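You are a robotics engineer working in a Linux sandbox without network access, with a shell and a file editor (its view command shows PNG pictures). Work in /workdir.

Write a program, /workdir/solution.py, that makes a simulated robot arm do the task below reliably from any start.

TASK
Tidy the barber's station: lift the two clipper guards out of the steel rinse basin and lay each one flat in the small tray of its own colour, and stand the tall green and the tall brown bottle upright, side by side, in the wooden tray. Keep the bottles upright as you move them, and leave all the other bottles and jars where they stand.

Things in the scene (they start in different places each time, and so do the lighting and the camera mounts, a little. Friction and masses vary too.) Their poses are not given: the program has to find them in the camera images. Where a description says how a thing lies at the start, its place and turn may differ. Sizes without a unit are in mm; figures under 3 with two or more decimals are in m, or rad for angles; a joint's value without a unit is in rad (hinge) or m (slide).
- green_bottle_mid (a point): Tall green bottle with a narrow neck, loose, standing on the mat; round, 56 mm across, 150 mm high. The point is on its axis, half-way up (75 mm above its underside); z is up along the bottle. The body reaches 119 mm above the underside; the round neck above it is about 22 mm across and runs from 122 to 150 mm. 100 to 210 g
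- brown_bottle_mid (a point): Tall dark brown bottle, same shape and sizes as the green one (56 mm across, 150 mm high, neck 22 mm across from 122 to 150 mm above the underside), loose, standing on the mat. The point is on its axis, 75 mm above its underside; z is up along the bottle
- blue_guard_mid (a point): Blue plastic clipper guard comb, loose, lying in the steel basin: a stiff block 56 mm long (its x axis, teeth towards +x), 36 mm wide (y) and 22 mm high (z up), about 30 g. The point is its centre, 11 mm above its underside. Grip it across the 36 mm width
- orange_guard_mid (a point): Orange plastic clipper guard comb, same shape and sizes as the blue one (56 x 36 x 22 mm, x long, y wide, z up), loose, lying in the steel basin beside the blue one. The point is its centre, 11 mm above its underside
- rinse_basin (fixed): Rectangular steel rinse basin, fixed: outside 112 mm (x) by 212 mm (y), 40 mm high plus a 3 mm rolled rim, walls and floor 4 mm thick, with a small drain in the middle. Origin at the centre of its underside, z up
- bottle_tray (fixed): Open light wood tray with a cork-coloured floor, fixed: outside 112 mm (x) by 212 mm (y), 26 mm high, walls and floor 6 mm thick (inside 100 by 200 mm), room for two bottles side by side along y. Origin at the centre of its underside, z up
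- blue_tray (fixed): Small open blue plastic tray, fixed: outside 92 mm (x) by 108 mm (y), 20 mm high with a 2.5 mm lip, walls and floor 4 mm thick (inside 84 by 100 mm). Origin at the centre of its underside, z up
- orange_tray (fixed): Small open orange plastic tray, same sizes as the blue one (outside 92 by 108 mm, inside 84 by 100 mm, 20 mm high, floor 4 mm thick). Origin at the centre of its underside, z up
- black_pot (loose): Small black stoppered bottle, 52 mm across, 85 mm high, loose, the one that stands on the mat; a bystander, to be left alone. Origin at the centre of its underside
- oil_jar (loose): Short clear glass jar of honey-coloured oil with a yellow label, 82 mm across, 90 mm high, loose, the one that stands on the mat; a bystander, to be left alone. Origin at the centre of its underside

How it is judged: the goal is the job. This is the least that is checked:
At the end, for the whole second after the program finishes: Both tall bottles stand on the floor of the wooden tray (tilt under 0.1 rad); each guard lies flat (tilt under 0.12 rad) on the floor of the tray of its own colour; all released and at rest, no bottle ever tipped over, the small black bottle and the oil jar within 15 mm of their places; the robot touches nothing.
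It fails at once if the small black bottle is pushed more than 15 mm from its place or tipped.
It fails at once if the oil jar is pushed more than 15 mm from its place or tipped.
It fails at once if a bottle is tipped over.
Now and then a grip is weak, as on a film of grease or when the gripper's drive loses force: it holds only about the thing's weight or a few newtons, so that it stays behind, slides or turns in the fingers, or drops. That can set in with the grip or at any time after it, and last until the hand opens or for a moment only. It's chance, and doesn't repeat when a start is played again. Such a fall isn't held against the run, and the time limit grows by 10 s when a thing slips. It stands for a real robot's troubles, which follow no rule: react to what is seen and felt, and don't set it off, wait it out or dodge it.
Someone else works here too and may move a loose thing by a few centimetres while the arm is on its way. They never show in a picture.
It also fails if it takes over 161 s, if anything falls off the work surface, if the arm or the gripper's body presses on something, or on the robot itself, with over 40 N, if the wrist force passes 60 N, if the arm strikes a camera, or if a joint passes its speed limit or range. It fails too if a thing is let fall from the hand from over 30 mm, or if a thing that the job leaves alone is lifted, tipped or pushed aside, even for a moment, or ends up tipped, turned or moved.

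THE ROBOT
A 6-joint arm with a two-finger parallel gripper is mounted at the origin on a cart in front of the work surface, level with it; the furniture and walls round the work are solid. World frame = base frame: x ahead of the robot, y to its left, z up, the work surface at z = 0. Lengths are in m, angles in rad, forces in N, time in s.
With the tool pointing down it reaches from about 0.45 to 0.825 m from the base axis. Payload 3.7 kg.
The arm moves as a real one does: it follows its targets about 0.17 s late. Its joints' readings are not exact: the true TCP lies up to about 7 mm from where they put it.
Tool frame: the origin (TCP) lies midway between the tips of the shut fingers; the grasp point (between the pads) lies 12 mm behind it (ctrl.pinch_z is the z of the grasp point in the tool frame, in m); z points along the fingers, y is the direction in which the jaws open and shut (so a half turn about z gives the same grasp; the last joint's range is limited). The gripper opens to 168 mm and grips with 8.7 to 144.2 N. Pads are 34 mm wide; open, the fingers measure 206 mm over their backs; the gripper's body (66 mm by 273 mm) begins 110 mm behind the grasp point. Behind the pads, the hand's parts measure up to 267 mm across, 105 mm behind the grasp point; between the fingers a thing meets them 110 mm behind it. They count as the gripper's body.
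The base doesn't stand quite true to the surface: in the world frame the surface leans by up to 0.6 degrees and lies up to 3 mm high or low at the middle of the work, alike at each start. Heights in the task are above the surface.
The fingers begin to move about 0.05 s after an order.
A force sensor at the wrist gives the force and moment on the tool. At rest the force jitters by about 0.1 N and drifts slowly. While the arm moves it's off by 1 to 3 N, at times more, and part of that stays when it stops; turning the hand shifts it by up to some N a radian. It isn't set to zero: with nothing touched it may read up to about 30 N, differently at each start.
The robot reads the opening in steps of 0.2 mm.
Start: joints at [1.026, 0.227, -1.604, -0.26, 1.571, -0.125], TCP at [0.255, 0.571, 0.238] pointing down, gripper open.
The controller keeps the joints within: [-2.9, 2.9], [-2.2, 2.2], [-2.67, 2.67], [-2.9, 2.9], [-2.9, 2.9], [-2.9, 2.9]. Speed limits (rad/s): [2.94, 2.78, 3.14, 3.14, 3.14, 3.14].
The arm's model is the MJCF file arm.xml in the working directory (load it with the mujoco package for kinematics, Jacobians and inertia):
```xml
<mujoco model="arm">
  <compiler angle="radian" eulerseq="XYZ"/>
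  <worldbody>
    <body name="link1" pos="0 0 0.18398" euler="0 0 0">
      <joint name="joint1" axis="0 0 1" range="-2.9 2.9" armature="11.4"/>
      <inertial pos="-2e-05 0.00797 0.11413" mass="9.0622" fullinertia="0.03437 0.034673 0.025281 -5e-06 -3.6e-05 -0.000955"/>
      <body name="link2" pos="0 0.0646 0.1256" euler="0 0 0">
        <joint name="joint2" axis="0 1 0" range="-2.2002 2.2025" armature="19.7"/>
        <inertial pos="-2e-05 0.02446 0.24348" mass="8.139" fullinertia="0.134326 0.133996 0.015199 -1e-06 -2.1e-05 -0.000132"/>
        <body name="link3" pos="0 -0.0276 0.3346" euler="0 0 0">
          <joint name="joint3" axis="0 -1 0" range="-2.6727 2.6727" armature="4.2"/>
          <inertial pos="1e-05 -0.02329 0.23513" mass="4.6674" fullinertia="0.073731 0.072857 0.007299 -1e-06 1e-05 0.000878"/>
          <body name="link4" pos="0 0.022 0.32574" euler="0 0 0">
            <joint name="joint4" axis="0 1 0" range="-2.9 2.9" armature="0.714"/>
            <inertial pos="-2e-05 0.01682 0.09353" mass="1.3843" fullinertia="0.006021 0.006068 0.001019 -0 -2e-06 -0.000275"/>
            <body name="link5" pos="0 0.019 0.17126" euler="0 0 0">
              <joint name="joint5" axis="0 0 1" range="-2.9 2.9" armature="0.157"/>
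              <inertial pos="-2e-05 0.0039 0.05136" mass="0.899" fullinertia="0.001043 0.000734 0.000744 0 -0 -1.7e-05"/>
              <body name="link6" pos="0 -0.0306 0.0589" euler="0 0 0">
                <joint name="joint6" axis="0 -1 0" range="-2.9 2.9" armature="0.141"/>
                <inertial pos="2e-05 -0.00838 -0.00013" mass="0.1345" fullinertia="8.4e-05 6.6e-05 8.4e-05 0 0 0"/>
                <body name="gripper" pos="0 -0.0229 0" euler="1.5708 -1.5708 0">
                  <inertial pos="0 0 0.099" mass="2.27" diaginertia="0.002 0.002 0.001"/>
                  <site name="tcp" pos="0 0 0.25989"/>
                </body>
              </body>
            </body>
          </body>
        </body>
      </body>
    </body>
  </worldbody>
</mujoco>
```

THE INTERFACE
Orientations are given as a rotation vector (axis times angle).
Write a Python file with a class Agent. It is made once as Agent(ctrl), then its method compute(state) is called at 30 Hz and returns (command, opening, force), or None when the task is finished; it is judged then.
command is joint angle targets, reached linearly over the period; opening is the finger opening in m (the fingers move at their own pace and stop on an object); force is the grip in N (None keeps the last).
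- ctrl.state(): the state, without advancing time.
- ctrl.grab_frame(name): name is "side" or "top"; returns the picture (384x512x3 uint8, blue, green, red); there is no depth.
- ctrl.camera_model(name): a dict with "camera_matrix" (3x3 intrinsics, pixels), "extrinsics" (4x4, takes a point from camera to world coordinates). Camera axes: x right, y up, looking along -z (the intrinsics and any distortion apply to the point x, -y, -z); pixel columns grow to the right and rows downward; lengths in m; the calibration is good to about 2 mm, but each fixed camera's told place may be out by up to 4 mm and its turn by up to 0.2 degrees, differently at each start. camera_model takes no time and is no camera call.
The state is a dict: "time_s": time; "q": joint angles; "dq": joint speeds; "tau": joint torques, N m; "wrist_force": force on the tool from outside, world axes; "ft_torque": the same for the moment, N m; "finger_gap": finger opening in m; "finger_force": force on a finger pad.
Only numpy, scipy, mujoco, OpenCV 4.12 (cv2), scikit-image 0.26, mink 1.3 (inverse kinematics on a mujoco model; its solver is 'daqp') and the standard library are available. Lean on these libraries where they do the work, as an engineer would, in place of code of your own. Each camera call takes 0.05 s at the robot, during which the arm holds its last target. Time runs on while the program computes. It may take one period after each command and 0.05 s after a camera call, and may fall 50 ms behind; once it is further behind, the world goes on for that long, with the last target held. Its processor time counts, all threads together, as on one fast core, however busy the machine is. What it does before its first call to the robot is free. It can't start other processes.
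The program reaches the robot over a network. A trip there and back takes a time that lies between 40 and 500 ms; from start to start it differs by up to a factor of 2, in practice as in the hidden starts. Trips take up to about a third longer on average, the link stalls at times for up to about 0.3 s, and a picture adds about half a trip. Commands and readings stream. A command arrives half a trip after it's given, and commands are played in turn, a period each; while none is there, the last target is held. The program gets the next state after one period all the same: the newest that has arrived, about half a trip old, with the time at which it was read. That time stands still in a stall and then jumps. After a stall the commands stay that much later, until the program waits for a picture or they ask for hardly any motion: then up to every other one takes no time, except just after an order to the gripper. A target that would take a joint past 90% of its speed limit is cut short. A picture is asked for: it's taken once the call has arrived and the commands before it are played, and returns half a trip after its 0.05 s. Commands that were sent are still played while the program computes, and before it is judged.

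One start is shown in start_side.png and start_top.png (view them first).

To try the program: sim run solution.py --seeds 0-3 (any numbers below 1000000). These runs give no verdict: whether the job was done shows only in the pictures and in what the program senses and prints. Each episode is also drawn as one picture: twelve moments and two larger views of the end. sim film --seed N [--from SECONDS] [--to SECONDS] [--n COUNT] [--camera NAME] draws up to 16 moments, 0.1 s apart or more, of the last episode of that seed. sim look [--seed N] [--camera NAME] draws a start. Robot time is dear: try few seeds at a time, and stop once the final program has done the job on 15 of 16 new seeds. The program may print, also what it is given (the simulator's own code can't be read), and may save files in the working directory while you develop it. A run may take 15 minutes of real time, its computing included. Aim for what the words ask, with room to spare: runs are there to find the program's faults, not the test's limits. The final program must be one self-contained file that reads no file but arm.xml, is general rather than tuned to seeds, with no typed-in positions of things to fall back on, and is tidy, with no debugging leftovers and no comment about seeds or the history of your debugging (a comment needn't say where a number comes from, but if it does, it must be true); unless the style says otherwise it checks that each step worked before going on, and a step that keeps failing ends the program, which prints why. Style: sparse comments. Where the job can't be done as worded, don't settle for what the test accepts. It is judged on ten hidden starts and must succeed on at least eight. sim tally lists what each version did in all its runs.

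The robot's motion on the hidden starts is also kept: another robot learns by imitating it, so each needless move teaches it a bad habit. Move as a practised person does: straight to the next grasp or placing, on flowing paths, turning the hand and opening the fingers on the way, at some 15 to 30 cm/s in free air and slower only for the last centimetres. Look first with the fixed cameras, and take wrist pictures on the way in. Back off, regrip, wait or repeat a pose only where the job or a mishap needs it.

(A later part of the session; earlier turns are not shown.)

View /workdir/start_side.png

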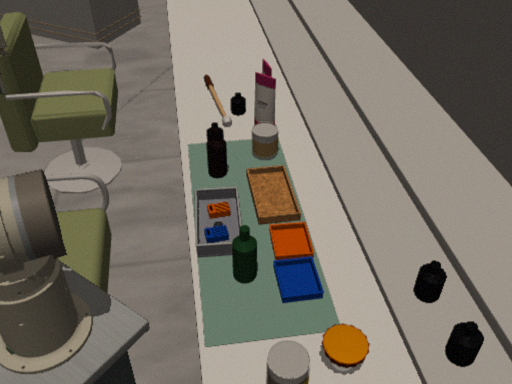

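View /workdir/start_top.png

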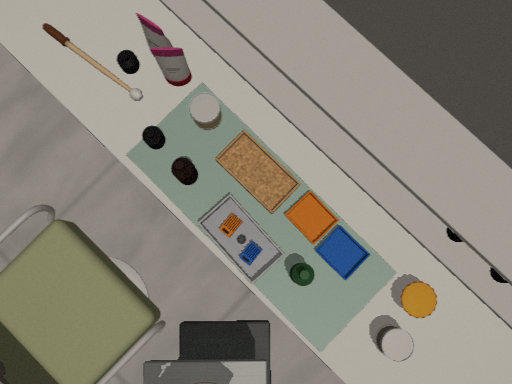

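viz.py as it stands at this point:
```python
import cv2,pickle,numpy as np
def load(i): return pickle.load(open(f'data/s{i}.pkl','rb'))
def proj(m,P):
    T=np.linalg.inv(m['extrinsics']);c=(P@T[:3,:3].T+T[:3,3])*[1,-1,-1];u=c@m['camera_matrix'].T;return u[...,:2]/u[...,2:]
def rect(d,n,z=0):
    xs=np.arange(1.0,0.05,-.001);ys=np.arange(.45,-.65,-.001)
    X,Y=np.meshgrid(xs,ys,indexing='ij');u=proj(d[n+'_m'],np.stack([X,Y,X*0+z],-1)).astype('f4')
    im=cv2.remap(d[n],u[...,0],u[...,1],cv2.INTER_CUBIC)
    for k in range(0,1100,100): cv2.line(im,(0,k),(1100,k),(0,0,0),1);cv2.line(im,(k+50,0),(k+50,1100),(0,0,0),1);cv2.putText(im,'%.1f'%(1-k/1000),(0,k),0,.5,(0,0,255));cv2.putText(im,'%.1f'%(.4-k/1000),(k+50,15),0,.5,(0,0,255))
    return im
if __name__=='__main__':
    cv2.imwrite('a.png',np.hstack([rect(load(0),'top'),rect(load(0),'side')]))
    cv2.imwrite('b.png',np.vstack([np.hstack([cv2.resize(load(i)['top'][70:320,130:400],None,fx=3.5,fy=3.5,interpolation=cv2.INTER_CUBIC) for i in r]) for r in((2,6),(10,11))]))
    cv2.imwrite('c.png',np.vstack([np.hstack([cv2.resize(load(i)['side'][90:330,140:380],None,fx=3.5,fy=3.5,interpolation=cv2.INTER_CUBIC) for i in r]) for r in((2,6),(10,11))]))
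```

```bash
cd /workdir; cat > solution.py <<'E'
"""Tidy the barber's station: two tall bottles into the wooden tray, two guards into their own trays.

Things are found by fitting their outlines in the pictures. Grasps, places and paths are chosen for
clearance, since the arm is too stiff and its link too slow to stop on touch.
"""
from dataclasses import dataclass
from itertools import product

import cv2
import mink
import mujoco
import numpy as np
from scipy.ndimage import uniform_filter1d
from skimage.feature import peak_local_max

cv2.setNumThreads(1)

RATE = 30
SURFACE_Z = -0.003      # where the joint readings put the work surface, measured by touch
PAD_HALF = 0.017
FINGER = 0.019
BODY_HALF = (0.035, 0.137)
BODY_ABOVE_TIPS = 0.116
SHELF_GAP = 0.035       # room that is used between the rearmost tray and the shelves
GRIP_FORCE = 12.0
TOUCH_FORCE = 9.0
ACCELERATION = 0.7
METRES_PER_RAD = 0.17   # weight of turning the hand in the length of a path
MAX_TRIES = 4


class GiveUp(Exception):
    pass


# ---------------------------------------------------------------- geometry
# A pose is (x, y, z, yaw): z is a thing's underside, or the fingertips. A shape is a list of convex point sets.

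def rot(yaw):
    c, s = np.cos(yaw), np.sin(yaw)
    return np.array([[c, -s, 0], [s, c, 0], [0, 0, 1]])


def placed(points, pose):
    return points @ rot(pose[3]).T + pose[:3]


def local(points, pose):
    return (points - pose[:3]) @ rot(pose[3])


def relative(pose, offsets):
    """Poses at offsets (x, y, z, yaw) from a pose, in its frame."""
    return np.c_[placed(offsets[:, :3], pose), pose[3] + offsets[:, 3]]


def at_height(pose, z):
    return np.array([pose[0], pose[1], z, pose[3]])


def apart(a, b):
    return np.hypot(a[0] - b[0], a[1] - b[1])


def nearest_turn(yaw, to):
    """The equivalent of yaw, under half turns, that is closest to `to`."""
    return yaw + np.pi * np.round((to - yaw) / np.pi)


def grid(*axes):
    return np.array(list(product(*axes)), float)


def box(lx, ly, top, bottom=0.0):
    return grid((-lx / 2, lx / 2), (-ly / 2, ly / 2), (bottom, top))


def lathe(*rings):
    turn = np.linspace(0, 2 * np.pi, 20, endpoint=False)
    return np.array([(r * np.cos(a), r * np.sin(a), z) for r, z in rings for a in turn])


def within_reach(position):
    return 0.38 < np.hypot(position[0], position[1]) < 0.87


BOTTLE = [lathe((0.026, 0), (0.028, 0.004), (0.028, 0.105), (0.012, 0.122)), lathe((0.011, 0.122), (0.011, 0.15))]
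POT = [lathe((0.026, 0), (0.026, 0.058), (0.01, 0.07)), lathe((0.009, 0.07), (0.009, 0.085))]
GUARD = [box(0.056, 0.036, 0.022)]
DRAIN = [lathe((0.0115, 0.004), (0.0115, 0.005))]
BASIN_RIM = [box(0.110, 0.210, 0.043, 0.042)]


@dataclass(eq=False)
class Tray:
    name: str
    size: tuple
    wall: float
    pose: np.ndarray = None

    @property
    def shape(self):
        return [box(*self.size)]

    @property
    def inner(self):
        return np.array(self.size[:2]) / 2 - self.wall

    def room(self, points):
        """Least distance from the points to the walls; negative if any lies outside."""
        return np.min(self.inner - np.abs(local(points, self.pose)[..., :2]))

    def walls(self):
        """The top corners of each wall, along its middle."""
        x, y = self.inner + self.wall / 2
        corners = placed(np.array([(x, y, 0), (-x, y, 0), (-x, -y, 0), (x, -y, 0)]) + [0, 0, self.size[2]], self.pose)
        return list(zip(corners, np.roll(corners, 1, axis=0)))


@dataclass(eq=False)
class Thing:
    name: str
    key: str                        # the picture map that shows it
    shape: list
    home: Tray
    pose: np.ndarray
    side_bias: np.ndarray = 0.0     # its place in the side picture less its place in the top picture
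    state: str = "waiting"          # waiting, placed (released at home), done (seen there) or lost
    tries: int = 0

    @property
    def tall(self):
        return self.shape is BOTTLE

    @property
    def width(self):
        return 0.022 if self.tall else 0.036

    @property
    def half_size(self):
        return (0.028, 0.028) if self.tall else (0.028, 0.018)

    @property
    def grip_height(self):
        """Height of the fingertips above its underside."""
        return 0.128 if self.tall else 0.008

    def is_home(self):
        return self.home.room(placed(self.shape[0], self.pose)) > -0.003


# ---------------------------------------------------------------- vision

class Camera:
    def __init__(self, model, image):
        self.matrix = np.array(model["camera_matrix"])
        self.axes = np.array(model["extrinsics"])[:3, :3] * [1, -1, -1]
        self.origin = np.array(model["extrinsics"])[:3, 3]
        rows, cols = image.shape[:2]
        middle = cv2.blur(image, (5, 5))[rows // 8:-rows // 8:2, cols // 4:-cols // 4:2].reshape(-1, 3)
        level = middle.min(axis=1)
        self.black = np.percentile(middle, 0.2, axis=0).astype(np.float32)
        self.white = np.median(middle[level >= np.percentile(level, 70)], axis=0).astype(np.float32)

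    def project(self, points):
        p = (points - self.origin) @ (self.axes @ self.matrix.T)
        return p[..., :2] / p[..., 2:]

    def on_plane(self, pixels, z):
        rays = np.c_[pixels, np.ones(len(pixels))] @ np.linalg.inv(self.matrix).T @ self.axes.T
        return self.origin + rays * (z - self.origin[2]) / rays[:, 2:]


def sample(image, pixels):
    return cv2.remap(image, pixels.astype(np.float32), None, cv2.INTER_LINEAR)


def square(n):
    return np.ones((n, n), np.uint8)


class View:
    """One picture, as maps of how much each pixel looks like each kind of thing."""

    def __init__(self, camera, image):
        self.camera = camera
        smooth = cv2.GaussianBlur(image.astype(np.float32), (0, 0), 0.6)
        b, g, r = cv2.split(np.maximum((smooth - camera.black) / (camera.white - camera.black), 0))
        bright, grey = np.maximum(r, b), np.minimum(r, b)
        warm = (r - b) / (np.maximum(bright, g) + 0.1) * np.clip(bright / 0.1 - 0.7, 0, 1)
        grooves = cv2.morphologyEx(np.log(bright + 0.1), cv2.MORPH_BLACKHAT, square(5))
        self.maps = {
            "dark": np.clip((0.45 - bright) / 0.4, 0, 1),
            "blue": np.maximum(-warm - 0.15, 0) / 0.55,
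            "orange": np.maximum(warm - 0.15, 0) / 0.55,
            "shade": -2 * bright,
            "rim": 4 * cv2.morphologyEx(grey, cv2.MORPH_TOPHAT, square(5)),
            "grooves": np.minimum(cv2.morphologyEx(grooves, cv2.MORPH_CLOSE, square(3)) / 0.15, 1),
        }
        self.blank = np.zeros_like(r)

    def mask(self, parts, grow=0):
        mask = self.blank.copy()
        for part in parts:
            cv2.fillConvexPoly(mask, cv2.convexHull(np.round(self.camera.project(part)).astype(np.int32)), 1.0)
        return cv2.dilate(mask, square(2 * grow + 1))

    def cover(self, shape, pose, grow=0):
        return self.mask([placed(part, pose) for part in shape], grow) > 0

    def outline(self, shape, pose):
        """World points along the silhouette, and their outward normals in the picture."""
        parts = [placed(part, pose) for part in shape]
        pixels = [self.camera.project(part).astype(np.float32) for part in parts]
        orders = [cv2.convexHull(p, returnPoints=False)[:, 0] for p in pixels]
        points, normals = [], []
        for i, order in enumerate(orders):
            loop = np.r_[order, order[0]]
            edges = np.diff(pixels[i][loop], axis=0)
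            lengths = np.linalg.norm(edges, axis=1)
            along = np.r_[0, np.cumsum(lengths)]
            at = np.linspace(0, along[-1], int(min(along[-1] / 1.5, 80)), endpoint=False)
            spots = np.column_stack([np.interp(at, along, c) for c in parts[i][loop].T])
            edge = np.searchsorted(along, at, side="right") - 1
            keep = np.ones(len(at), bool)
            for j in set(range(len(parts))) - {i}:
                keep &= [cv2.pointPolygonTest(pixels[j][orders[j]], tuple(p), True) < -0.5
                         for p in self.camera.project(spots)]
            points.append(spots[keep])
            normals.append((edges[edge, ::-1] * [1, -1] / lengths[edge, None])[keep])
        return np.vstack(points), np.vstack(normals)

    def match(self, key, shape, pose, shifts, width, hidden):
        """For each shift of the pose: the contrast across the outline, and the share of it that is in sight."""
        points, normals = self.outline(shape, pose)
        pixels = self.camera.project(points + shifts[:, None])
        image = self.maps[key]
        outside = sample(image, pixels + width * normals)
        inside = sample(image, pixels - width * normals)
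        step = sample(image, pixels) - (inside + outside) / 2 if key == "rim" else inside - outside
        seen = 1 - sample(hidden, pixels)
        return (np.tanh(step / 0.5) * seen).mean(axis=1), seen.mean(axis=1)

    def fit(self, key, shape, pose, reach, turn=0.0, hidden=None):
        """Coarse-to-fine outline search round a pose. Returns the pose, its contrast and the share in sight."""
        hidden = self.blank if hidden is None else hidden
        pose = np.array(pose, float)
        radius = np.abs(shape[0][:, :2]).max()
        for step in (0.003, 0.001, 0.0004):
            ticks = step * np.arange(-np.ceil(reach / step), np.ceil(reach / step) + 1)
            shifts = grid(ticks, ticks, [0])
            turn_step = step / radius
            best = []
            for yaw in turn_step * np.arange(-np.ceil(turn / turn_step), np.ceil(turn / turn_step) + 1):
                contrast, seen = self.match(key, shape, pose + [0, 0, 0, yaw], shifts, 1 + 200 * step, hidden)
                merit = contrast + 0.25 * (1 - seen)
                k = merit.argmax()
                best.append((merit[k], np.r_[shifts[k], yaw], contrast[k], seen[k]))
            _, change, contrast, seen = max(best, key=lambda entry: entry[0])
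            pose += change
            reach, turn = min(reach, step), min(turn, 0.6 * turn_step)
        return pose, contrast / max(seen, 0.05), seen

    def find_box(self, mask, shape, tolerance=0.4):
        """Rough pose of the blob in the mask that has the size of a box shape, or None."""
        lx, ly, height = np.ptp(shape[0], axis=0)
        best = None
        for contour in cv2.findContours(mask.astype(np.uint8), cv2.RETR_EXTERNAL, cv2.CHAIN_APPROX_NONE)[0]:
            flat = self.camera.on_plane(contour[:, 0], height)[:, :2].astype(np.float32)
            (x, y), (a, b), angle = cv2.minAreaRect(flat)
            error = abs(max(a, b) / max(lx, ly) - 1) + abs(min(a, b) / min(lx, ly) - 1)
            if within_reach((x, y)) and error < tolerance:
                tolerance = error
                best = np.array([x, y, 0, np.radians(angle) + (np.pi / 2 if (b > a) != (ly > lx) else 0)])
        return best


def find_bottles(top, side):
    """Poses of the tall bottles, and of the small dark ones, within reach."""
    core = cv2.erode(cv2.blur(top.maps["dark"], (7, 7)), square(7))
    peaks = peak_local_max(cv2.blur(core, (5, 5)), min_distance=8, threshold_abs=0.25)
    tall, small = [], []
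    for x, y, _ in top.camera.on_plane(peaks[:, ::-1], 0.06):
        if within_reach((x, y)) and all(apart((x, y), other) > 0.04 for other in tall + small):
            bottle, as_bottle, _ = top.fit("dark", BOTTLE, (x, y, 0, 0), 0.015)
            pot, as_pot, _ = top.fit("dark", POT, (x, y, 0, 0), 0.015)
            if as_bottle > max(as_pot, 0.4) and side.fit("dark", BOTTLE, bottle, 0.015)[1] > 0.2:
                tall.append(bottle)
            elif as_pot > 0.4:
                small.append(pot)
    return tall, small


class Scene:
    """Where everything is, in the frame of the top camera's calibration."""

    def __init__(self, top, side):
        self.basin = Tray("basin", (0.112, 0.212, 0.043), 0.004)
        self.wood = Tray("wooden tray", (0.112, 0.212, 0.026), 0.006)
        self.small = {key: Tray(f"{key} tray", (0.092, 0.108, 0.0225), 0.004) for key in ("blue", "orange")}
        self.trays = [self.basin, self.wood, *self.small.values()]
        self.find_trays(top)
        self.wood_level = np.median(top.maps["orange"][top.cover(self.wood.shape, self.wood.pose)])
        self.guards = [Thing(f"{key} guard", key, GUARD, tray, None) for key, tray in self.small.items()]
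        for guard in self.guards:
            guard.pose = self.measure(top, guard.name, guard.key, GUARD, self.loose_colour(top, guard), 0.004)
        tall, self.pots = find_bottles(top, side)
        if len(tall) != 2:
            raise GiveUp(f"found {len(tall)} tall bottles, not two")
        tall.sort(key=lambda pose: self.greenness(top, pose))
        self.bottles = [Thing(f"{colour} bottle", "dark", BOTTLE, self.wood, pose)
                        for colour, pose in zip(("brown", "green"), tall)]
        self.things = self.bottles + self.guards
        self.side_shift = self.align(side)
        self.find_basin(top, side)
        for thing in self.things:
            thing.side_bias = self.fit(side, thing, thing.pose, 0.005, 0.05)[0] - thing.pose
        self.yaw = np.mean([tray.pose[3] for tray in self.trays])

    @staticmethod
    def greenness(top, pose):
        return -np.mean(top.maps["dark"][top.cover(BOTTLE, pose)])

    @staticmethod
    def measure(top, name, key, shape, mask, z=0.0):
        pose = top.find_box(mask, shape)
        if pose is None:
            raise GiveUp(f"cannot find the {name}")
        return top.fit(key, shape, at_height(pose, z), 0.005, 0.05)[0]

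    def find_trays(self, top):
        def solid(mask):
            return cv2.morphologyEx(mask.astype(np.uint8), cv2.MORPH_OPEN, square(5))

        warm = top.maps["orange"]
        vivid = np.percentile(warm[solid(warm > 0.25) > 0], 90)
        for key, level in (("blue", 0.4), ("orange", 0.85 * vivid)):
            tray = self.small[key]
            tray.pose = self.measure(top, tray.name, key, tray.shape, solid(top.maps[key] > level))
        orange = self.small["orange"]
        rest = solid((warm > 0.2) & ~top.cover(orange.shape, orange.pose, 3))
        self.wood.pose = self.measure(top, self.wood.name, "orange", self.wood.shape, rest)
        away = np.arctan2(self.wood.pose[1], self.wood.pose[0])
        for tray in self.trays[1:]:
            tray.pose[3] = nearest_turn(tray.pose[3], away)
            away = self.wood.pose[3]

    def align(self, side):
        """Shift the side camera to agree with the top one, and return how far off it was."""
        marks = [(thing.key, thing.shape, thing.pose) for thing in self.things]
        marks += [(key, tray.shape, tray.pose) for key, tray in self.small.items()]
        shift = np.median([side.fit(key, shape, pose, 0.018)[0] - pose for key, shape, pose in marks], axis=0)[:3]
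        side.camera.origin = side.camera.origin - shift
        return shift

    def find_basin(self, top, side):
        between = at_height((self.guards[0].pose + self.guards[1].pose) / 2, 0)
        guards = top.mask([placed(GUARD[0], guard.pose) for guard in self.guards], 1)
        drain, contrast, _ = top.fit("shade", DRAIN, between, 0.025, hidden=guards)
        drain[3] = self.wood.pose[3]
        self.basin.pose = drain
        rim, rim_contrast, _ = side.fit("rim", BASIN_RIM, drain, 0.003, 0.3)
        if contrast < 0.25 or rim_contrast < 0.1:
            raise GiveUp("cannot find the basin")
        drain[3] = rim[3]

    def floor_under(self, pose):
        return next((tray.wall for tray in self.trays if tray.room(pose[:3]) > 0), 0.0)

    def loose_colour(self, top, guard):
        """Pixels of a guard's colour that belong to no tray."""
        level = np.full_like(top.blank, 0.45)
        if guard.key == "orange":
            level[top.cover(self.wood.shape, self.wood.pose, 2)] = self.wood_level + 0.2
        return (top.maps[guard.key] > level) & ~top.cover(guard.home.shape, guard.home.pose, 2)

    def hidden(self, view, thing, arm):
        """Mask of what stands between the camera and a thing."""
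        eye = view.camera.origin
        parts = []
        for other in self.bottles:
            if other is not thing and other.state != "lost" and apart(other.pose, eye) < apart(thing.pose, eye):
                parts += [placed(part, other.pose) for part in other.shape]
        for tray in self.trays:
            for a, b in tray.walls():
                normal = np.cross(b - a, [0, 0, 1])
                if normal @ (eye - a) * (normal @ (thing.pose[:3] - a)) < 0:
                    parts.append(np.array([a, b, a * [1, 1, 0], b * [1, 1, 0]]))
        return np.maximum(view.mask(parts, 2), view.mask(arm, 3))

    def fit(self, view, thing, pose, reach, turn, arm=(), key=None):
        return view.fit(key or thing.key, thing.shape, pose, reach, 0 if thing.tall else turn,
                        self.hidden(view, thing, arm))

    def track(self, side, thing, arm):
        """Follow a thing in the side picture. Returns how far it has moved, or None if it isn't plain to see."""
        pose, contrast, seen = self.fit(side, thing, thing.pose + thing.side_bias, 0.06, 0.5, arm)
        if contrast < 0.45 or seen < 0.4:
            return None
        pose -= thing.side_bias
        moved = apart(pose, thing.pose)
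        if moved < 0.005 and abs(pose[3] - thing.pose[3]) < 0.15:
            return 0.0
        thing.pose = pose
        return moved

    def spot(self, top, thing, arm, reach):
        """Find a thing near its last place in the top picture. Returns its pose, or None."""
        if thing.tall:
            others = [other.pose for other in self.bottles if other is not thing and other.state != "lost"]
            hidden = np.maximum(top.mask(arm, 3), top.mask([placed(BOTTLE[0], pose) for pose in others + self.pots], 1))
            pose, contrast, seen = top.fit("dark", BOTTLE, thing.pose, reach, hidden=hidden)
        else:
            pose = top.find_box(self.loose_colour(top, thing), GUARD, 0.5)
            if pose is None:
                return self.spot_at_home(top, thing, arm)
            pose, contrast, seen = self.fit(top, thing, at_height(pose, self.floor_under(pose)), 0.006, 0.1, arm)
        return at_height(pose, self.floor_under(pose)) if contrast > 0.4 and seen > 0.55 else None

    def spot_at_home(self, top, guard, arm):
        """In the tray of its own colour a guard shows by the grooves between its teeth."""
        start = at_height(guard.home.pose, guard.home.wall)
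        pose, contrast, seen = self.fit(top, guard, start, 0.03, np.pi / 2, arm, "grooves")
        return pose if contrast > 0.3 and seen > 0.7 else None

    def obstacles(self, but):
        """Everything to keep clear of, except one thing, as upright posts (x, y, top, radius)."""
        posts = [(*pose[:2], 0.085, 0.026) for pose in self.pots]
        for tray in self.trays:
            for a, b in tray.walls():
                posts += [(*p, tray.wall / 2) for p in np.linspace(a, b, int(apart(a, b) / 0.008))]
        for thing in self.things:
            x, y, z, _ = thing.pose
            if thing is but:
                continue
            if thing.tall:
                posts += [(x, y, z + 0.119, 0.028), (x, y, z + 0.15, 0.011)]
            else:
                posts += [(*p, 0.009) for p in placed(grid((-0.02, 0, 0.02), (-0.01, 0.01), [0.022]), thing.pose)]
        counter = np.array([0, 0, 0, self.yaw])
        corners = local(np.vstack([placed(tray.shape[0], tray.pose) for tray in self.trays]), counter)
        along = np.arange(corners[:, 1].min() - 0.15, corners[:, 1].max() + 0.15, 0.015)
        posts += [(*p, 0.0) for p in placed(grid([corners[:, 0].max() + SHELF_GAP], along, [1.0]), counter)]
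        return np.array(posts)


# ---------------------------------------------------------------- planning

def clearance(poses, posts, half_size, above_tips=0.0, offset=0.0):
    """For each hand pose, the distance to the posts from a block on the hand, `offset` along the jaws on either side."""
    centre = poses[:, :2].mean(axis=0)
    spread = np.linalg.norm(poses[:, :2] - centre, axis=1).max() + np.hypot(*np.max(np.atleast_2d(half_size), axis=0))
    posts = posts[(np.linalg.norm(posts[:, :2] - centre, axis=1) < spread + np.max(offset) + 0.07)
                  & (posts[:, 2] > poses[:, 2].min() + above_tips - 0.04)]
    dx, dy = posts[:, 0] - poses[:, :1], posts[:, 1] - poses[:, 1:2]
    c, s = np.cos(poses[:, 3:]), np.sin(poses[:, 3:])
    x = np.abs(c * dx + s * dy) - half_size[0]
    y = np.abs(np.abs(c * dy - s * dx) - np.reshape(offset, (-1, 1))) - half_size[1]
    level = np.hypot(np.maximum(x, 0), np.maximum(y, 0)) + np.minimum(np.maximum(x, y), 0) - posts[:, 3]
    return np.maximum(level, poses[:, 2:3] + above_tips - posts[:, 2]).min(axis=1, initial=0.04)


def finger_clearance(poses, posts, opening):
    return clearance(poses, posts, (PAD_HALF, FINGER / 2), offset=(opening + FINGER) / 2)


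def body_clearance(poses, posts):
    return clearance(poses, posts, BODY_HALF, BODY_ABOVE_TIPS)


def load_clearance(poses, posts, thing):
    return clearance(poses, posts, thing.half_size, -thing.grip_height)


def plan_grasp(scene, thing):
    """The hand's pose and opening for taking a thing."""
    if thing.tall:
        return np.r_[thing.pose[:2], thing.pose[2] + thing.grip_height, scene.wood.pose[3]], 0.07
    posts = scene.obstacles(but=thing)
    guard = np.r_[thing.pose[:3], nearest_turn(thing.pose[3], scene.yaw)]
    # Turn the hand off square, or stop above a wall that the guard leans on, only if nothing else fits.
    attempts = [(guard[2] + thing.grip_height, [0]), (guard[2] + thing.grip_height, [-0.4, -0.2, 0.2, 0.4])]
    attempts += [(top + 0.004, [0]) for top in sorted({tray.size[2] for tray in scene.trays
                                                       if tray.room(guard[:3]) > -0.035 and tray.room(guard[:3]) < 0.028})]
    for z, turns in attempts:
        options = grid((-0.006, 0, 0.006), np.arange(-6, 7) * 0.001, [z - guard[2]], turns, np.arange(42, 76, 2) * 0.001)
        shift, turn, opening = options[:, :2], options[:, 3], options[:, 4]
        poses = relative(guard, options[:, :4])
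        across = np.abs(shift[:, 1] * np.cos(turn) - shift[:, 0] * np.sin(turn))
        inner = opening / 2 - across - 0.018 * np.cos(turn) - 0.023 * np.abs(np.sin(turn))
        room = np.minimum.reduce([inner, finger_clearance(poses, posts, opening), body_clearance(poses, posts) / 2])
        best = np.argmax(np.minimum(room, 0.009) - 0.1 * np.abs(shift).sum(axis=1) - 0.01 * opening - 0.005 * np.abs(turn))
        if room[best] > 0.0015:
            return poses[best], opening[best]
    raise GiveUp(f"there is no room for the fingers round the {thing.name}")


def plan_bottle_place(scene, bottle):
    """A place along the tray's middle, on the bottle's own side, keeping the pair away from a small tray in line."""
    tray = scene.wood
    other = next(thing for thing in scene.bottles if thing is not bottle)
    own, others = (local(thing.pose[:3], tray.pose)[1] for thing in (bottle, other))
    middle, half_gap = 0.0, 0.04
    for small in scene.small.values():
        x, y, _ = local(small.pose[:3], tray.pose)
        if abs(x) < 0.08 and abs(y) < 0.22:
            middle, half_gap = -np.sign(y) * 0.022, 0.035
    options = grid([0], np.arange(-62, 63) * 0.001, [tray.wall + bottle.grip_height], [0])
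    poses = relative(tray.pose, options)
    wanted = middle + np.sign(own - others) * half_gap
    gap = np.linalg.norm(poses[:, :2] - other.pose[:2], axis=1) - 0.056
    best = np.argmax(10 * np.minimum(gap, 0.012) - np.abs(options[:, 1] - wanted))
    if gap[best] < 0.003:
        raise GiveUp(f"there is no room for the {bottle.name} in the tray")
    return poses[best], 0.05


def plan_guard_place(scene, guard):
    tray, opening = guard.home, guard.width + 0.006
    posts = scene.obstacles(but=guard)
    ticks = np.arange(-3, 4) * 0.002
    options = grid(ticks, ticks, [tray.wall + guard.grip_height], np.arange(-7, 8) * 0.08)
    poses = relative(tray.pose, options)
    room = np.minimum.reduce([finger_clearance(poses, posts, opening), body_clearance(poses, posts) / 1.5,
                              load_clearance(poses + [0, 0, 0.001, 0], posts, guard) / 1.4])
    best = np.argmax(np.minimum(room, 0.008) - 0.05 * np.abs(options[:, :2]).sum(axis=1) - 0.002 * np.abs(options[:, 3]))
    if room[best] < 0.002:
        raise GiveUp(f"there is no room for the hand at the {tray.name}")
    return poses[best], opening


def plan_path(scene, start, goal, leave, arrive, opening, load=None):
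    """Waypoints up from the start to at least `leave`, across, and down from at least `arrive`."""
    posts = scene.obstacles(but=load)
    sideways = np.cross(goal[:3] - start[:3], [0, 0, 1])
    sideways = np.r_[sideways / (np.linalg.norm(sideways) + 1e-9), 0]
    rises = (0, 0.02, 0.05, 0.11)
    paths = []
    for up, down, swerve in product(rises, rises, (0, -0.025, 0.025, -0.05, 0.05)):
        a, b = at_height(start, max(leave, start[2]) + up), at_height(goal, max(arrive, goal[2]) + down)
        paths.append(np.array([start, a, (a + b) / 2 + swerve * sideways, b, goal]))
    paths.sort(key=lambda path: np.linalg.norm(np.diff(path[:, :3], axis=0), axis=1).sum())
    for margin in (0.018, 0.01, 0.004):
        for path in paths:
            poses = np.vstack([np.linspace(path[1], path[2], 12), np.linspace(path[2], path[3], 12)])
            room = np.minimum(finger_clearance(poses, posts, opening), body_clearance(poses, posts))
            if load:
                room = np.minimum(room, load_clearance(poses, posts, load))
            near_end = np.minimum(room[0] + np.linalg.norm(poses[:, :2] - start[:2], axis=1) / 6,
                                  room[-1] + np.linalg.norm(poses[:, :2] - goal[:2], axis=1) / 6)
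            if room.min() > 0.004 and np.all(room >= np.minimum(margin, near_end) - 1e-3):
                return path
    raise GiveUp("there is no clear path")


def trajectory(waypoints, speed, landing):
    """Poses at the control rate along waypoints with rounded corners; `landing` slows the last centimetres."""
    scale = np.array([1, 1, 1, METRES_PER_RAD])
    points = [waypoints[0] * scale]
    for point in waypoints[1:]:
        if np.linalg.norm(point * scale - points[-1]) > 3e-4:
            points.append(point * scale)
    if len(points) < 2:
        return np.array(waypoints[-1:])
    legs = np.diff(points, axis=0)
    lengths = np.linalg.norm(legs, axis=1)
    upright = np.abs(legs[:, 2]) > 0.95 * lengths
    rounding = np.where(upright, np.minimum(0.024, 0.9 * lengths), np.minimum(0.05, 0.5 * lengths))[:, None]
    cuts = legs / lengths[:, None] * rounding
    t = np.linspace(0, 1, 40)[:, None]
    curve = np.vstack([points[0], *(p - (1 - t) ** 2 * cuts[i] + t ** 2 * cuts[i + 1]
                                    for i, p in enumerate(points[1:-1])), points[-1]])
    along = np.r_[0, np.cumsum(np.linalg.norm(np.diff(curve, axis=0), axis=1))]
    s, ds = np.linspace(0, along[-1], int(along[-1] / 0.002) + 3, retstep=True)
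    path = np.column_stack([np.interp(s, along, c) for c in curve.T])
    bend = np.linalg.norm(np.gradient(np.gradient(path, ds, axis=0), ds, axis=0), axis=1)
    limit = np.minimum(speed, np.sqrt(1.3 * ACCELERATION / (bend + 1e-6)))
    if landing:
        limit = np.minimum(limit, 0.03 + 3.0 * (s[-1] - s))
    limit[[0, -1]] = 0
    v = np.sqrt((limit ** 2 + 2 * ACCELERATION * np.abs(s[:, None] - s)).min(axis=1))
    times = np.r_[0, np.cumsum(2 * ds / (v[1:] + v[:-1]))]
    ticks = np.arange(-1, np.ceil(times[-1] * RATE) + 2) / RATE
    poses = np.column_stack([np.interp(ticks, times, c) for c in path.T]) / scale
    return uniform_filter1d(poses, 3, axis=0, mode="nearest")[1:]


# ---------------------------------------------------------------- robot

class Arm:
    """Kinematics with the tool pointing down; yaw is that of the hand, whose jaws move along its y."""

    def __init__(self, q):
        self.configuration = mink.Configuration(mujoco.MjModel.from_xml_path("arm.xml"), q)
        self.task = mink.FrameTask("tcp", "site", position_cost=1.0, orientation_cost=1.0)

    def frame(self, name, kind="body"):
        return self.configuration.get_transform_frame_to_world(name, kind).as_matrix()

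    def pose(self):
        tool = self.frame("tcp", "site")
        return np.r_[tool[:3, 3], np.arctan2(-tool[0, 1], tool[1, 1])]

    def solve(self, pose):
        rotation = mink.SO3.from_matrix(rot(pose[3]) * [-1, 1, -1])
        self.task.set_target(mink.SE3.from_rotation_and_translation(rotation, pose[:3]))
        for _ in range(2):
            velocity = mink.solve_ik(self.configuration, [self.task], 1.0, "daqp", damping=1e-6)
            self.configuration.integrate_inplace(velocity, 1.0)
        return self.configuration.q

    def best_turn(self, pose):
        """The yaw, of the two with the same grasp, that keeps the last joint near the middle of its range."""
        now, q = self.pose(), self.configuration.q
        swing = np.arctan2(pose[1], pose[0]) - np.arctan2(now[1], now[0])
        return nearest_turn(pose[3], now[3] + swing + q[5])

    def parts(self, opening):
        """Rough convex outlines of the hand and the arm."""
        hand = [box(2 * PAD_HALF, FINGER, BODY_ABOVE_TIPS) + [0, side * (opening + FINGER) / 2, 0] for side in (-1, 1)]
        hand += [box(2 * BODY_HALF[0], 2 * BODY_HALF[1], 0.24, BODY_ABOVE_TIPS), lathe((0.04, 0.24), (0.04, 0.38))]
        links = {"link3": grid((-0.045, 0.045), (-0.11, 0.0), (0, 0.33)),
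                 "link4": np.vstack([lathe((0.055, -0.15), (0.055, 0.05))[:, [0, 2, 1]]]),
                 "link5": lathe((0.042, -0.13), (0.042, 0.03))}
        frames = {name: self.frame(name) for name in links}
        return ([placed(part, self.pose()) for part in hand]
                + [links[name] @ frame[:3, :3].T + frame[:3, 3] for name, frame in frames.items()])


class Agent:
    def __init__(self, ctrl):
        self.ctrl = ctrl
        self.state = ctrl.state()
        self.arm = Arm(self.state["q"])
        self.cameras = {}
        self.scene = None
        self.offset = np.zeros(4)   # joint-reading frame less scene frame
        self.pose = self.arm.pose()
        self.half_turns = 0.0
        self.opening = self.state["finger_gap"]
        self.calibrated = False
        self.steps = self.run()

    def compute(self, state):
        self.state = state
        try:
            return next(self.steps, None)
        except GiveUp as reason:
            print(f"Stopped at {state['time_s']:.1f} s: {reason}")
            return None

    # ---- motion

    def command(self, pose):
        self.pose = np.array(pose)
        return self.arm.solve(self.pose + self.offset), self.opening, GRIP_FORCE

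    def shift_frame(self, change):
        self.offset += change
        self.pose = self.pose - change

    def hold(self, seconds, until=lambda: False):
        for _ in range(round(seconds * RATE)):
            if until():
                return True
            yield self.command(self.pose)
        return until()

    def move(self, waypoints, speed=0.28, landing=False, stop=lambda: False):
        """Follow the waypoints; returns False if `stop` cut the move short."""
        for pose in trajectory(waypoints, speed, landing):
            if stop():
                return False
            yield self.command(pose)
        return True

    def pressed(self):
        """A test for being pushed up by something, measured from now."""
        rest = self.state["wrist_force"][2]
        return lambda: self.state["wrist_force"][2] - rest > TOUCH_FORCE

    def travel(self, goal, opening):
        """Take the empty hand to a pose in free air, setting the fingers once they are clear of things."""
        leave = self.clear_height()
        path = plan_path(self.scene, self.pose, goal, leave, goal[2], min(max(opening, self.opening), 0.08))
        for pose in trajectory(path, 0.28, False):
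            if pose[2] > min(leave, goal[2]) - 0.012:
                self.opening = opening
            yield self.command(pose)

    def clear_height(self):
        """Height at which the fingertips are above whatever stands round them."""
        posts = self.scene.obstacles(but=None)
        near = (np.linalg.norm(posts[:, :2] - self.pose[:2], axis=1) < 0.06) & (posts[:, 3] > 0)
        return posts[near, 2].max(initial=0.03) + 0.03

    # ---- looking

    def look(self, name):
        image = self.ctrl.grab_frame(name)
        if name not in self.cameras:
            self.cameras[name] = Camera(self.ctrl.camera_model(name), image)
        return View(self.cameras[name], image)

    def arm_parts(self):
        return [part - self.offset[:3] for part in self.arm.parts(self.opening)]

    def check_placed(self, top):
        """Confirm what has been set down. A bottle stands where the jaws centred it, which calibrates the hand."""
        for thing in self.scene.things:
            if thing.state == "placed":
                pose = self.scene.spot(top, thing, self.arm_parts(), 0.04)
                if pose is None:
                    continue
                error = local(pose[:3], thing.pose)[1]
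                if thing.tall and abs(error) < (0.004 if self.calibrated else 0.016):
                    weight = 0.5 if self.calibrated else 1.0
                    self.shift_frame(np.r_[-weight * error * rot(thing.pose[3])[:, 1], 0])
                    self.calibrated = True
                thing.pose = pose
                thing.state = "done" if thing.is_home() else "waiting"

    def stand_clear(self, things):
        """Swing the hand just far enough aside for the top camera to see the things' surroundings."""
        view = self.blank_view
        wanted = view.mask([placed(box(0.13, 0.13, 0.03), thing.pose) for thing in things]) > 0
        z = max(self.pose[2], 0.185)
        radius, azimuth = np.hypot(*self.pose[:2]), np.arctan2(self.pose[1], self.pose[0])
        model = Arm(self.arm.configuration.q)
        for swing in sorted(np.arange(-0.3, 1.21, 0.1), key=abs):
            r = np.clip(radius - 0.3 * abs(swing), 0.48, None)
            goal = np.array([r * np.cos(azimuth + swing), r * np.sin(azimuth + swing), z, self.scene.yaw])
            for pose in np.linspace(model.pose(), goal + self.offset, 3)[1:]:
                model.solve(pose)
            free = body_clearance(goal[None], self.scene.obstacles(but=None))[0] > 0.02
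            if free and not view.mask(model.parts(self.opening), 3)[wanted].any():
                break
        yield from self.travel(goal, self.opening)
        yield from self.hold(0.1)

    def search(self, thing):
        """Look for a thing from above, with the hand out of the way."""
        yield from self.stand_clear([thing])
        top = self.look("top")
        self.check_placed(top)
        pose = self.scene.spot(top, thing, self.arm_parts(), 0.12)
        if pose is None:
            raise GiveUp(f"cannot find the {thing.name} " + ("standing upright" if thing.tall else "lying flat"))
        thing.pose = pose
        thing.state = "done" if thing.is_home() else "waiting"

    # ---- the job

    def run(self):
        self.blank_view = self.look("top")
        scene = self.scene = Scene(self.blank_view, self.look("side"))
        turn = self.arm.best_turn(scene.wood.pose) - scene.wood.pose[3]
        self.shift_frame(np.r_[0.4 * scene.side_shift[:2], SURFACE_Z, turn])
        while any(thing.state != "done" for thing in scene.things):
            thing = self.choose()
            if thing:
                yield from self.tidy(thing)
                continue
            unseen = [thing for thing in scene.things if thing.state == "placed"]
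            yield from self.stand_clear(unseen)
            self.check_placed(self.look("top"))
            for thing in unseen:
                if thing.state == "placed":
                    thing.state = "lost"
        print(f"Done at {self.state['time_s']:.1f} s")

    def choose(self):
        """The nearest thing still to move; bottles go first, as they stand in the hand's way at the basin."""
        todo = [thing for thing in self.scene.things if thing.state in ("waiting", "lost")]
        return min(todo, key=lambda t: (t.state != "lost", not t.tall, apart(t.pose, self.pose)), default=None)

    def tidy(self, thing):
        thing.tries += 1
        if thing.tries > MAX_TRIES:
            raise GiveUp(f"the {thing.name} is not in place after {MAX_TRIES} tries")
        if thing.state == "lost":
            yield from self.search(thing)
        if thing.state == "waiting" and (yield from self.pick(thing)):
            yield from self.carry(thing)

    def pick(self, thing):
        scene = self.scene
        grasp, opening = plan_grasp(scene, thing)
        hover = thing.pose[2] + (0.175 if thing.tall else 0.085)
        yield from self.travel(at_height(grasp, hover), opening)
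        if any(other.state == "placed" for other in scene.things):
            self.check_placed(self.look("top"))
        else:
            yield from self.hold(0.1)
        moved = scene.track(self.look("side"), thing, self.arm_parts())
        if moved is None:
            print(f"The {thing.name} is not where it was")
            thing.state = "lost"
            return False
        if moved:
            print(f"The {thing.name} has moved by {1000 * moved:.0f} mm")
        grasp, self.opening = plan_grasp(scene, thing)
        above = at_height(grasp, hover - (0.0 if moved else 0.015))
        if not (yield from self.move([self.pose, above, grasp], 0.15, True, self.pressed())):
            print(f"The fingers met something at the {thing.name}")
            yield from self.move([self.pose, at_height(self.pose, hover)])
            thing.state = "lost"
            return False
        yield from self.hold(0.1)
        self.opening = 0.0
        yield from self.hold(2.0, lambda: self.gripping(thing) or self.state["finger_gap"] < 0.01)
        if self.gripping(thing):
            return True
        print(f"No grip on the {thing.name}")
        yield from self.let_go(opening)
        thing.state = "lost"
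        return False

    def gripping(self, thing):
        return abs(self.state["finger_gap"] - thing.width) < 0.003 and self.state["finger_force"] > 0.5

    def let_go(self, opening):
        self.opening = opening
        gap = self.state["finger_gap"]
        if not (yield from self.hold(2.0, lambda: self.state["finger_gap"] > min(gap + 0.003, opening - 0.002))):
            raise GiveUp("the fingers do not open")

    def carry(self, thing):
        scene = self.scene
        goal, opening = (plan_bottle_place if thing.tall else plan_guard_place)(scene, thing)
        start_rim = max([tray.size[2] for tray in scene.trays if tray.room(thing.pose[:3]) > 0], default=0.026)
        leave, arrive = (rim + thing.grip_height + 0.024 for rim in (start_rim, thing.home.size[2]))
        path = plan_path(scene, self.pose, goal, leave, arrive, thing.width, thing)
        trail = [(self.state["time_s"], self.pose)]

        def slipped():
            return self.state["finger_gap"] < thing.width - 0.003

        if (yield from self.move(path, 0.25, True, slipped)):
            yield from self.hold(0.13)
        if slipped():
            print(f"The {thing.name} slipped")
            model = Arm(self.state["q"])
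            thing.pose = at_height(model.pose() - self.offset, 0)
            thing.state = "lost"
            yield from self.move([self.pose, at_height(self.pose, max(self.pose[2], leave))])
            return
        yield from self.let_go(opening)
        thing.pose = at_height(goal, thing.home.wall)
        thing.state = "placed"
E
cat > t2.py <<'E'
import time,sys,solution as S
from solution import *
from viz import load
import glob,pickle
np.set_printoptions(precision=3,suppress=True,linewidth=200)
for f in sorted(glob.glob('data/s*.pkl')):
    d=pickle.load(open(f,'rb'));t=time.process_time()
    top,side=[View(Camera(d[n+'_m'],d[n]),d[n]) for n in('top','side')]
    sc=Scene(top,side);t1=time.process_time()-t
    rim=side.fit('rim',BASIN_RIM,sc.basin.pose,.004,.02);rt=top.fit('rim',BASIN_RIM,sc.basin.pose,.004,.02)
    print(f,round(t1,2),'yaws',np.array([t.pose[3] for t in sc.trays]),'rim-drain',local(rim[0][:3],sc.basin.pose)[:2]*1e3,round(rim[1],2),local(rt[0][:3],sc.basin.pose)[:2]*1e3,round(rt[0][3]-sc.basin.pose[3],3),round(rt[1],2),[ (b.name,b.pose[0].round(2).item()) for b in sc.bottles],len(sc.pots))
    for th in sorted(sc.bottles,key=lambda b:-b.pose[1])+sc.guards:
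        t=time.process_time();g,o=plan_grasp(sc,th);t2=time.process_time()-t;P=sc.obstacles(th)
        goal,o2=(plan_bottle_place if th.tall else plan_guard_place)(sc,th)
        rim=.026 if th.tall else .043
        path=plan_path(sc,g,goal,rim+th.grip_height+.024,th.home.size[2]+th.grip_height+.024,th.width,th)
        tr=trajectory(path,.25,True)
        print('   ',th.name,local(th.pose[:3],sc.basin.pose)[:2]*1e3 if not th.tall else '','open',o,'fing',finger_clearance(g[None],P,o)*1e3,'body',body_clearance(g[None],P)*1e3,'| place',local(goal[:3],th.home.pose)[:2]*1e3,round(goal[3]-th.home.pose[3],2),finger_clearance(goal[None],P,o2)*1e3,body_clearance(goal[None],P)*1e3,'z',path[1:4,2],'sw',round(apart(path[2],(path[1]+path[3])/2),3),'T',round(len(tr)/30,2),'cpu',round(t2,3),round(time.process_time()-t,3))
        th.pose=at_height(goal,th.home.wall)
E
OMP_NUM_THREADS=1 python t2.py
```

```text
data/s0.pkl 0.1 yaws [-0.778 -0.858 -0.762 -0.867] rim-drain [-0.587 -2.824] 0.41 [0.432 0.987] -0.01 0.43 [('brown bottle', 0.37), ('green bottle', 0.65)] 1
    green bottle  open 0.07 fing [40.] body [40.] | place [-0. 40.] 0.0 [40.] [40.] z [0.178 0.178 0.178] sw 0.0 T 1.73 cpu 0.0 0.004
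    brown bottle  open 0.07 fing [40.] body [40.] | place [  0. -40.] 0.0 [9.] [40.] z [0.178 0.178 0.178] sw 0.0 T 1.8 cpu 0.0 0.004
    blue guard [ -3.229 -44.164] open 0.054 fing [11.027] body [40.] | place [0. 0.] 0.0 [10.] [40.] z [0.075 0.065 0.054] sw 0.0 T 2.33 cpu 0.004 0.012
    orange guard [-8.589 52.175] open 0.048 fing [6.173] body [40.] | place [0. 0.] 0.0 [10.] [40.] z [0.075 0.075 0.074] sw 0.0 T 2.33 cpu 0.003 0.015
data/s1.pkl 0.1 yaws [-0.768 -0.764 -0.819 -0.737] rim-drain [ 0.824 -1.429] 0.32 [1.136 0.263] -0.006 0.17 [('brown bottle', 0.68), ('green bottle', 0.37)] 1
    brown bottle  open 0.07 fing [40.] body [40.] | place [-0. 40.] 0.0 [40.] [40.] z [0.178 0.178 0.178] sw 0.0 T 1.97 cpu 0.0 0.004
    green bottle  open 0.07 fing [40.] body [40.] | place [  0. -40.] 0.0 [9.] [40.] z [0.178 0.178 0.178] sw 0.0 T 1.77 cpu 0.0 0.004
    blue guard [  4.126 -49.53 ] open 0.05 fing [6.99] body [30.126] | place [0. 0.] 0.0 [10.] [40.] z [0.075 0.075 0.074] sw 0.0 T 1.87 cpu 0.004 0.014
    orange guard [-4.959 50.393] open 0.05 fing [6.077] body [40.] | place [0. 0.] 0.0 [10.] [40.] z [0.075 0.075 0.074] sw 0.0 T 2.77 cpu 0.003 0.014
data/s10.pkl 0.1 yaws [-0.763 -0.82  -0.848 -0.833] rim-drain [ 1.074 -2.57 ] 0.46 [ 1.539 -0.742] 0.0 0.49 [('brown bottle', 0.63), ('green bottle', 0.35)] 1
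    brown bottle  open 0.07 fing [40.] body [40.] | place [-0. 40.] 0.0 [40.] [40.] z [0.178 0.178 0.178] sw 0.0 T 1.83 cpu 0.0 0.004
    green bottle  open 0.07 fing [40.] body [40.] | place [  0. -40.] 0.0 [9.] [40.] z [0.178 0.178 0.178] sw 0.0 T 1.7 cpu 0.0 0.003
    blue guard [ -4.217 -52.77 ] open 0.048 fing [6.036] body [40.] | place [0. 0.] 0.0 [10.] [40.] z [0.075 0.065 0.054] sw 0.0 T 2.3 cpu 0.003 0.01
    orange guard [ 8.916 47.855] open 0.052000000000000005 fing [8.337] body [40.] | place [0. 0.] 0.0 [10.] [40.] z [0.075 0.075 0.074] sw 0.0 T 2.33 cpu 0.002 0.012
data/s11.pkl 0.1 yaws [-0.835 -0.803 -0.783 -0.747] rim-drain [-1.08   1.787] 0.37 [0.629 1.589] -0.004 0.38 [('brown bottle', 0.36), ('green bottle', 0.64)] 1
    green bottle  open 0.07 fing [40.] body [40.] | place [-0. 57.] 0.0 [40.] [40.] z [0.178 0.178 0.178] sw 0.0 T 1.73 cpu 0.0 0.004
    brown bottle  open 0.07 fing [40.] body [40.] | place [ -0. -13.] 0.0 [9.] [40.] z [0.178 0.178 0.178] sw 0.05 T 2.43 cpu 0.0 0.005
    blue guard [-7.009 51.375] open 0.048 fing [6.601] body [40.] | place [0. 0.] 0.0 [10.] [40.] z [0.075 0.075 0.074] sw 0.0 T 2.63 cpu 0.002 0.013
    orange guard [  1.147 -53.083] open 0.046 fing [5.175] body [40.] | place [0. 0.] 0.0 [10.] [13.187] z [0.075 0.075 0.074] sw 0.0 T 1.97 cpu 0.002 0.013
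data/s2.pkl 0.1 yaws [-0.847 -0.838 -0.749 -0.823] rim-drain [-0.662 -0.749] 0.64 [-0.052  0.847] 0.0 0.64 [('brown bottle', 0.37), ('green bottle', 0.65)] 1
    green bottle  open 0.07 fing [40.] body [40.] | place [-0. 40.] 0.0 [40.] [40.] z [0.178 0.178 0.178] sw 0.0 T 1.8 cpu 0.0 0.004
    brown bottle  open 0.07 fing [40.] body [40.] | place [  0. -40.] 0.0 [9.] [40.] z [0.178 0.178 0.178] sw 0.0 T 1.7 cpu 0.0 0.004
    blue guard [ 0.7   55.107] open 0.046 fing [4.087] body [40.] | place [0. 0.] 0.0 [10.] [40.] z [0.075 0.075 0.074] sw 0.0 T 2.87 cpu 0.003 0.016
    orange guard [ 10.348 -50.457] open 0.05 fing [7.057] body [33.106] | place [0. 0.] 0.0 [10.] [40.] z [0.075 0.075 0.074] sw 0.0 T 1.93 cpu 0.004 0.016
data/s3.pkl 0.1 yaws [-0.811 -0.778 -0.814 -0.838] rim-drain [ 1.015 -0.965] 0.29 [0.689 0.725] -0.004 0.15 [('brown bottle', 0.64), ('green bottle', 0.35)] 1
    brown bottle  open 0.07 fing [40.] body [40.] | place [-0. 40.] 0.0 [40.] [40.] z [0.178 0.178 0.178] sw 0.0 T 1.9 cpu 0.0 0.004
    green bottle  open 0.07 fing [40.] body [40.] | place [  0. -40.] 0.0 [9.] [40.] z [0.178 0.178 0.178] sw 0.0 T 1.77 cpu 0.0 0.004
    blue guard [11.449 47.733] open 0.052000000000000005 fing [7.629] body [24.586] | place [0. 0.] 0.0 [10.] [40.] z [0.075 0.075 0.074] sw 0.0 T 2.2 cpu 0.003 0.014
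    orange guard [  1.629 -50.231] open 0.05 fing [7.161] body [35.834] | place [0. 0.] 0.0 [10.] [40.] z [0.075 0.065 0.054] sw 0.0 T 2.23 cpu 0.004 0.012
data/s4.pkl 0.09 yaws [-0.827 -0.808 -0.753 -0.785] rim-drain [-0.371 -1.289] 0.45 [0.677 0.736] -0.013 0.23 [('brown bottle', 0.65), ('green bottle', 0.35)] 1
    brown bottle  open 0.07 fing [40.] body [40.] | place [-0. 40.] 0.0 [40.] [40.] z [0.178 0.178 0.178] sw 0.0 T 1.97 cpu 0.0 0.004
    green bottle  open 0.07 fing [40.] body [40.] | place [  0. -40.] 0.0 [9.] [40.] z [0.178 0.178 0.178] sw 0.0 T 1.67 cpu 0.0 0.004
    blue guard [10.368 51.977] open 0.048 fing [6.834] body [40.] | place [0. 0.] 0.0 [10.] [40.] z [0.075 0.075 0.074] sw 0.0 T 2.77 cpu 0.003 0.015
    orange guard [ -1.124 -49.613] open 0.05 fing [7.421] body [40.] | place [0. 0.] 0.0 [10.] [40.] z [0.075 0.075 0.074] sw 0.0 T 1.9 cpu 0.004 0.016
data/s5.pkl 0.12 yaws [-0.837 -0.824 -0.823 -0.796] rim-drain [-0.713  0.104] 0.54 [ 0.743 -0.669] -0.006 0.27 [('brown bottle', 0.37), ('green bottle', 0.65)] 1
    green bottle  open 0.07 fing [40.] body [40.] | place [-0. 57.] 0.0 [40.] [40.] z [0.178 0.178 0.178] sw 0.0 T 1.7 cpu 0.0 0.004
    brown bottle  open 0.07 fing [40.] body [40.] | place [  0. -13.] 0.0 [9.] [40.] z [0.198 0.188 0.178] sw 0.0 T 2.53 cpu 0.0 0.006
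    blue guard [  7.32  -53.024] open 0.048 fing [5.161] body [40.] | place [0. 0.] 0.0 [10.] [25.046] z [0.075 0.075 0.074] sw 0.0 T 1.93 cpu 0.003 0.014
    orange guard [-5.981 54.51 ] open 0.046 fing [4.308] body [40.] | place [0. 0.] 0.0 [10.] [40.] z [0.075 0.075 0.074] sw 0.0 T 2.57 cpu 0.003 0.014
data/s6.pkl 0.1 yaws [-0.809 -0.752 -0.844 -0.778] rim-drain [ 0.71  -0.125] 0.53 [0.69  0.723] 0.006 0.28 [('brown bottle', 0.65), ('green bottle', 0.36)] 1
    brown bottle  open 0.07 fing [40.] body [40.] | place [ 0. 57.] 0.0 [40.] [40.] z [0.178 0.178 0.178] sw 0.0 T 1.77 cpu 0.0 0.004
    green bottle  open 0.07 fing [40.] body [40.] | place [  0. -13.] 0.0 [9.] [40.] z [0.198 0.188 0.178] sw 0.025 T 2.47 cpu 0.0 0.008
    blue guard [-9.775 46.241] open 0.054 fing [8.659] body [40.] | place [0. 0.] 0.0 [10.] [40.] z [0.075 0.075 0.074] sw 0.0 T 2.53 cpu 0.003 0.014
    orange guard [  0.083 -55.238] open 0.044 fing [3.807] body [40.] | place [0. 0.] 0.4 [6.538] [12.658] z [0.075 0.075 0.074] sw 0.0 T 2.0 cpu 0.003 0.014
data/s7.pkl 0.12 yaws [-0.756 -0.817 -0.738 -0.836] rim-drain [-0.042 -1.414] 0.44 [ 0.848 -0.025] -0.006 0.32 [('brown bottle', 0.37), ('green bottle', 0.65)] 1
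    green bottle  open 0.07 fing [40.] body [40.] | place [ 0. 40.] 0.0 [40.] [40.] z [0.178 0.178 0.178] sw 0.0 T 1.73 cpu 0.0 0.005
    brown bottle  open 0.07 fing [40.] body [40.] | place [ -0. -40.] 0.0 [9.] [40.] z [0.178 0.178 0.178] sw 0.0 T 1.8 cpu 0.0 0.004
    blue guard [ -0.505 -50.677] open 0.048 fing [6.048] body [32.119] | place [0. 0.] 0.0 [10.] [40.] z [0.075 0.065 0.054] sw 0.0 T 2.3 cpu 0.004 0.013
    orange guard [-7.976 50.928] open 0.05 fing [6.821] body [40.] | place [0. 0.] 0.0 [10.] [40.] z [0.075 0.075 0.074] sw 0.0 T 2.27 cpu 0.004 0.015
data/s8.pkl 0.1 yaws [-0.789 -0.799 -0.803 -0.728] rim-drain [ 0.284 -0.282] 0.6 [0.566 0.002] 0.0 0.49 [('brown bottle', 0.36), ('green bottle', 0.62)] 1
    green bottle  open 0.07 fing [40.] body [40.] | place [ 0. 57.] 0.0 [40.] [40.] z [0.178 0.178 0.178] sw 0.0 T 1.73 cpu 0.0 0.004
    brown bottle  open 0.07 fing [40.] body [40.] | place [ -0. -13.] 0.0 [9.] [40.] z [0.198 0.188 0.178] sw 0.025 T 2.47 cpu 0.0 0.008
    blue guard [-8.683 48.135] open 0.052000000000000005 fing [7.635] body [40.] | place [0. 0.] 0.0 [10.] [40.] z [0.075 0.075 0.074] sw 0.0 T 2.47 cpu 0.003 0.014
    orange guard [ -7.989 -52.438] open 0.048 fing [6.164] body [40.] | place [0. 0.] 0.0 [10.] [14.128] z [0.075 0.075 0.074] sw 0.0 T 1.97 cpu 0.003 0.013
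data/s9.pkl 0.12 yaws [-0.729 -0.821 -0.798 -0.805] rim-drain [ 0.266 -0.298] 0.53 [1.193 1.066] -0.006 0.25 [('brown bottle', 0.41), ('green bottle', 0.66)] 1
    green bottle  open 0.07 fing [40.] body [40.] | place [ 0. 57.] 0.0 [40.] [40.] z [0.178 0.178 0.178] sw 0.0 T 1.7 cpu 0.0 0.004
    brown bottle  open 0.07 fing [40.] body [40.] | place [ -0. -13.] 0.0 [9.] [40.] z [0.198 0.188 0.178] sw 0.025 T 2.43 cpu 0.0 0.008
    blue guard [  8.476 -48.279] open 0.052000000000000005 fing [8.242] body [40.] | place [0. 0.] 0.0 [10.] [40.] z [0.075 0.075 0.074] sw 0.0 T 2.2 cpu 0.003 0.014
    orange guard [ 6.121 55.955] open 0.044 fing [4.075] body [40.] | place [0. 0.] 0.0 [10.] [19.521] z [0.075 0.075 0.074] sw 0.0 T 2.2 cpu 0.003 0.015
```

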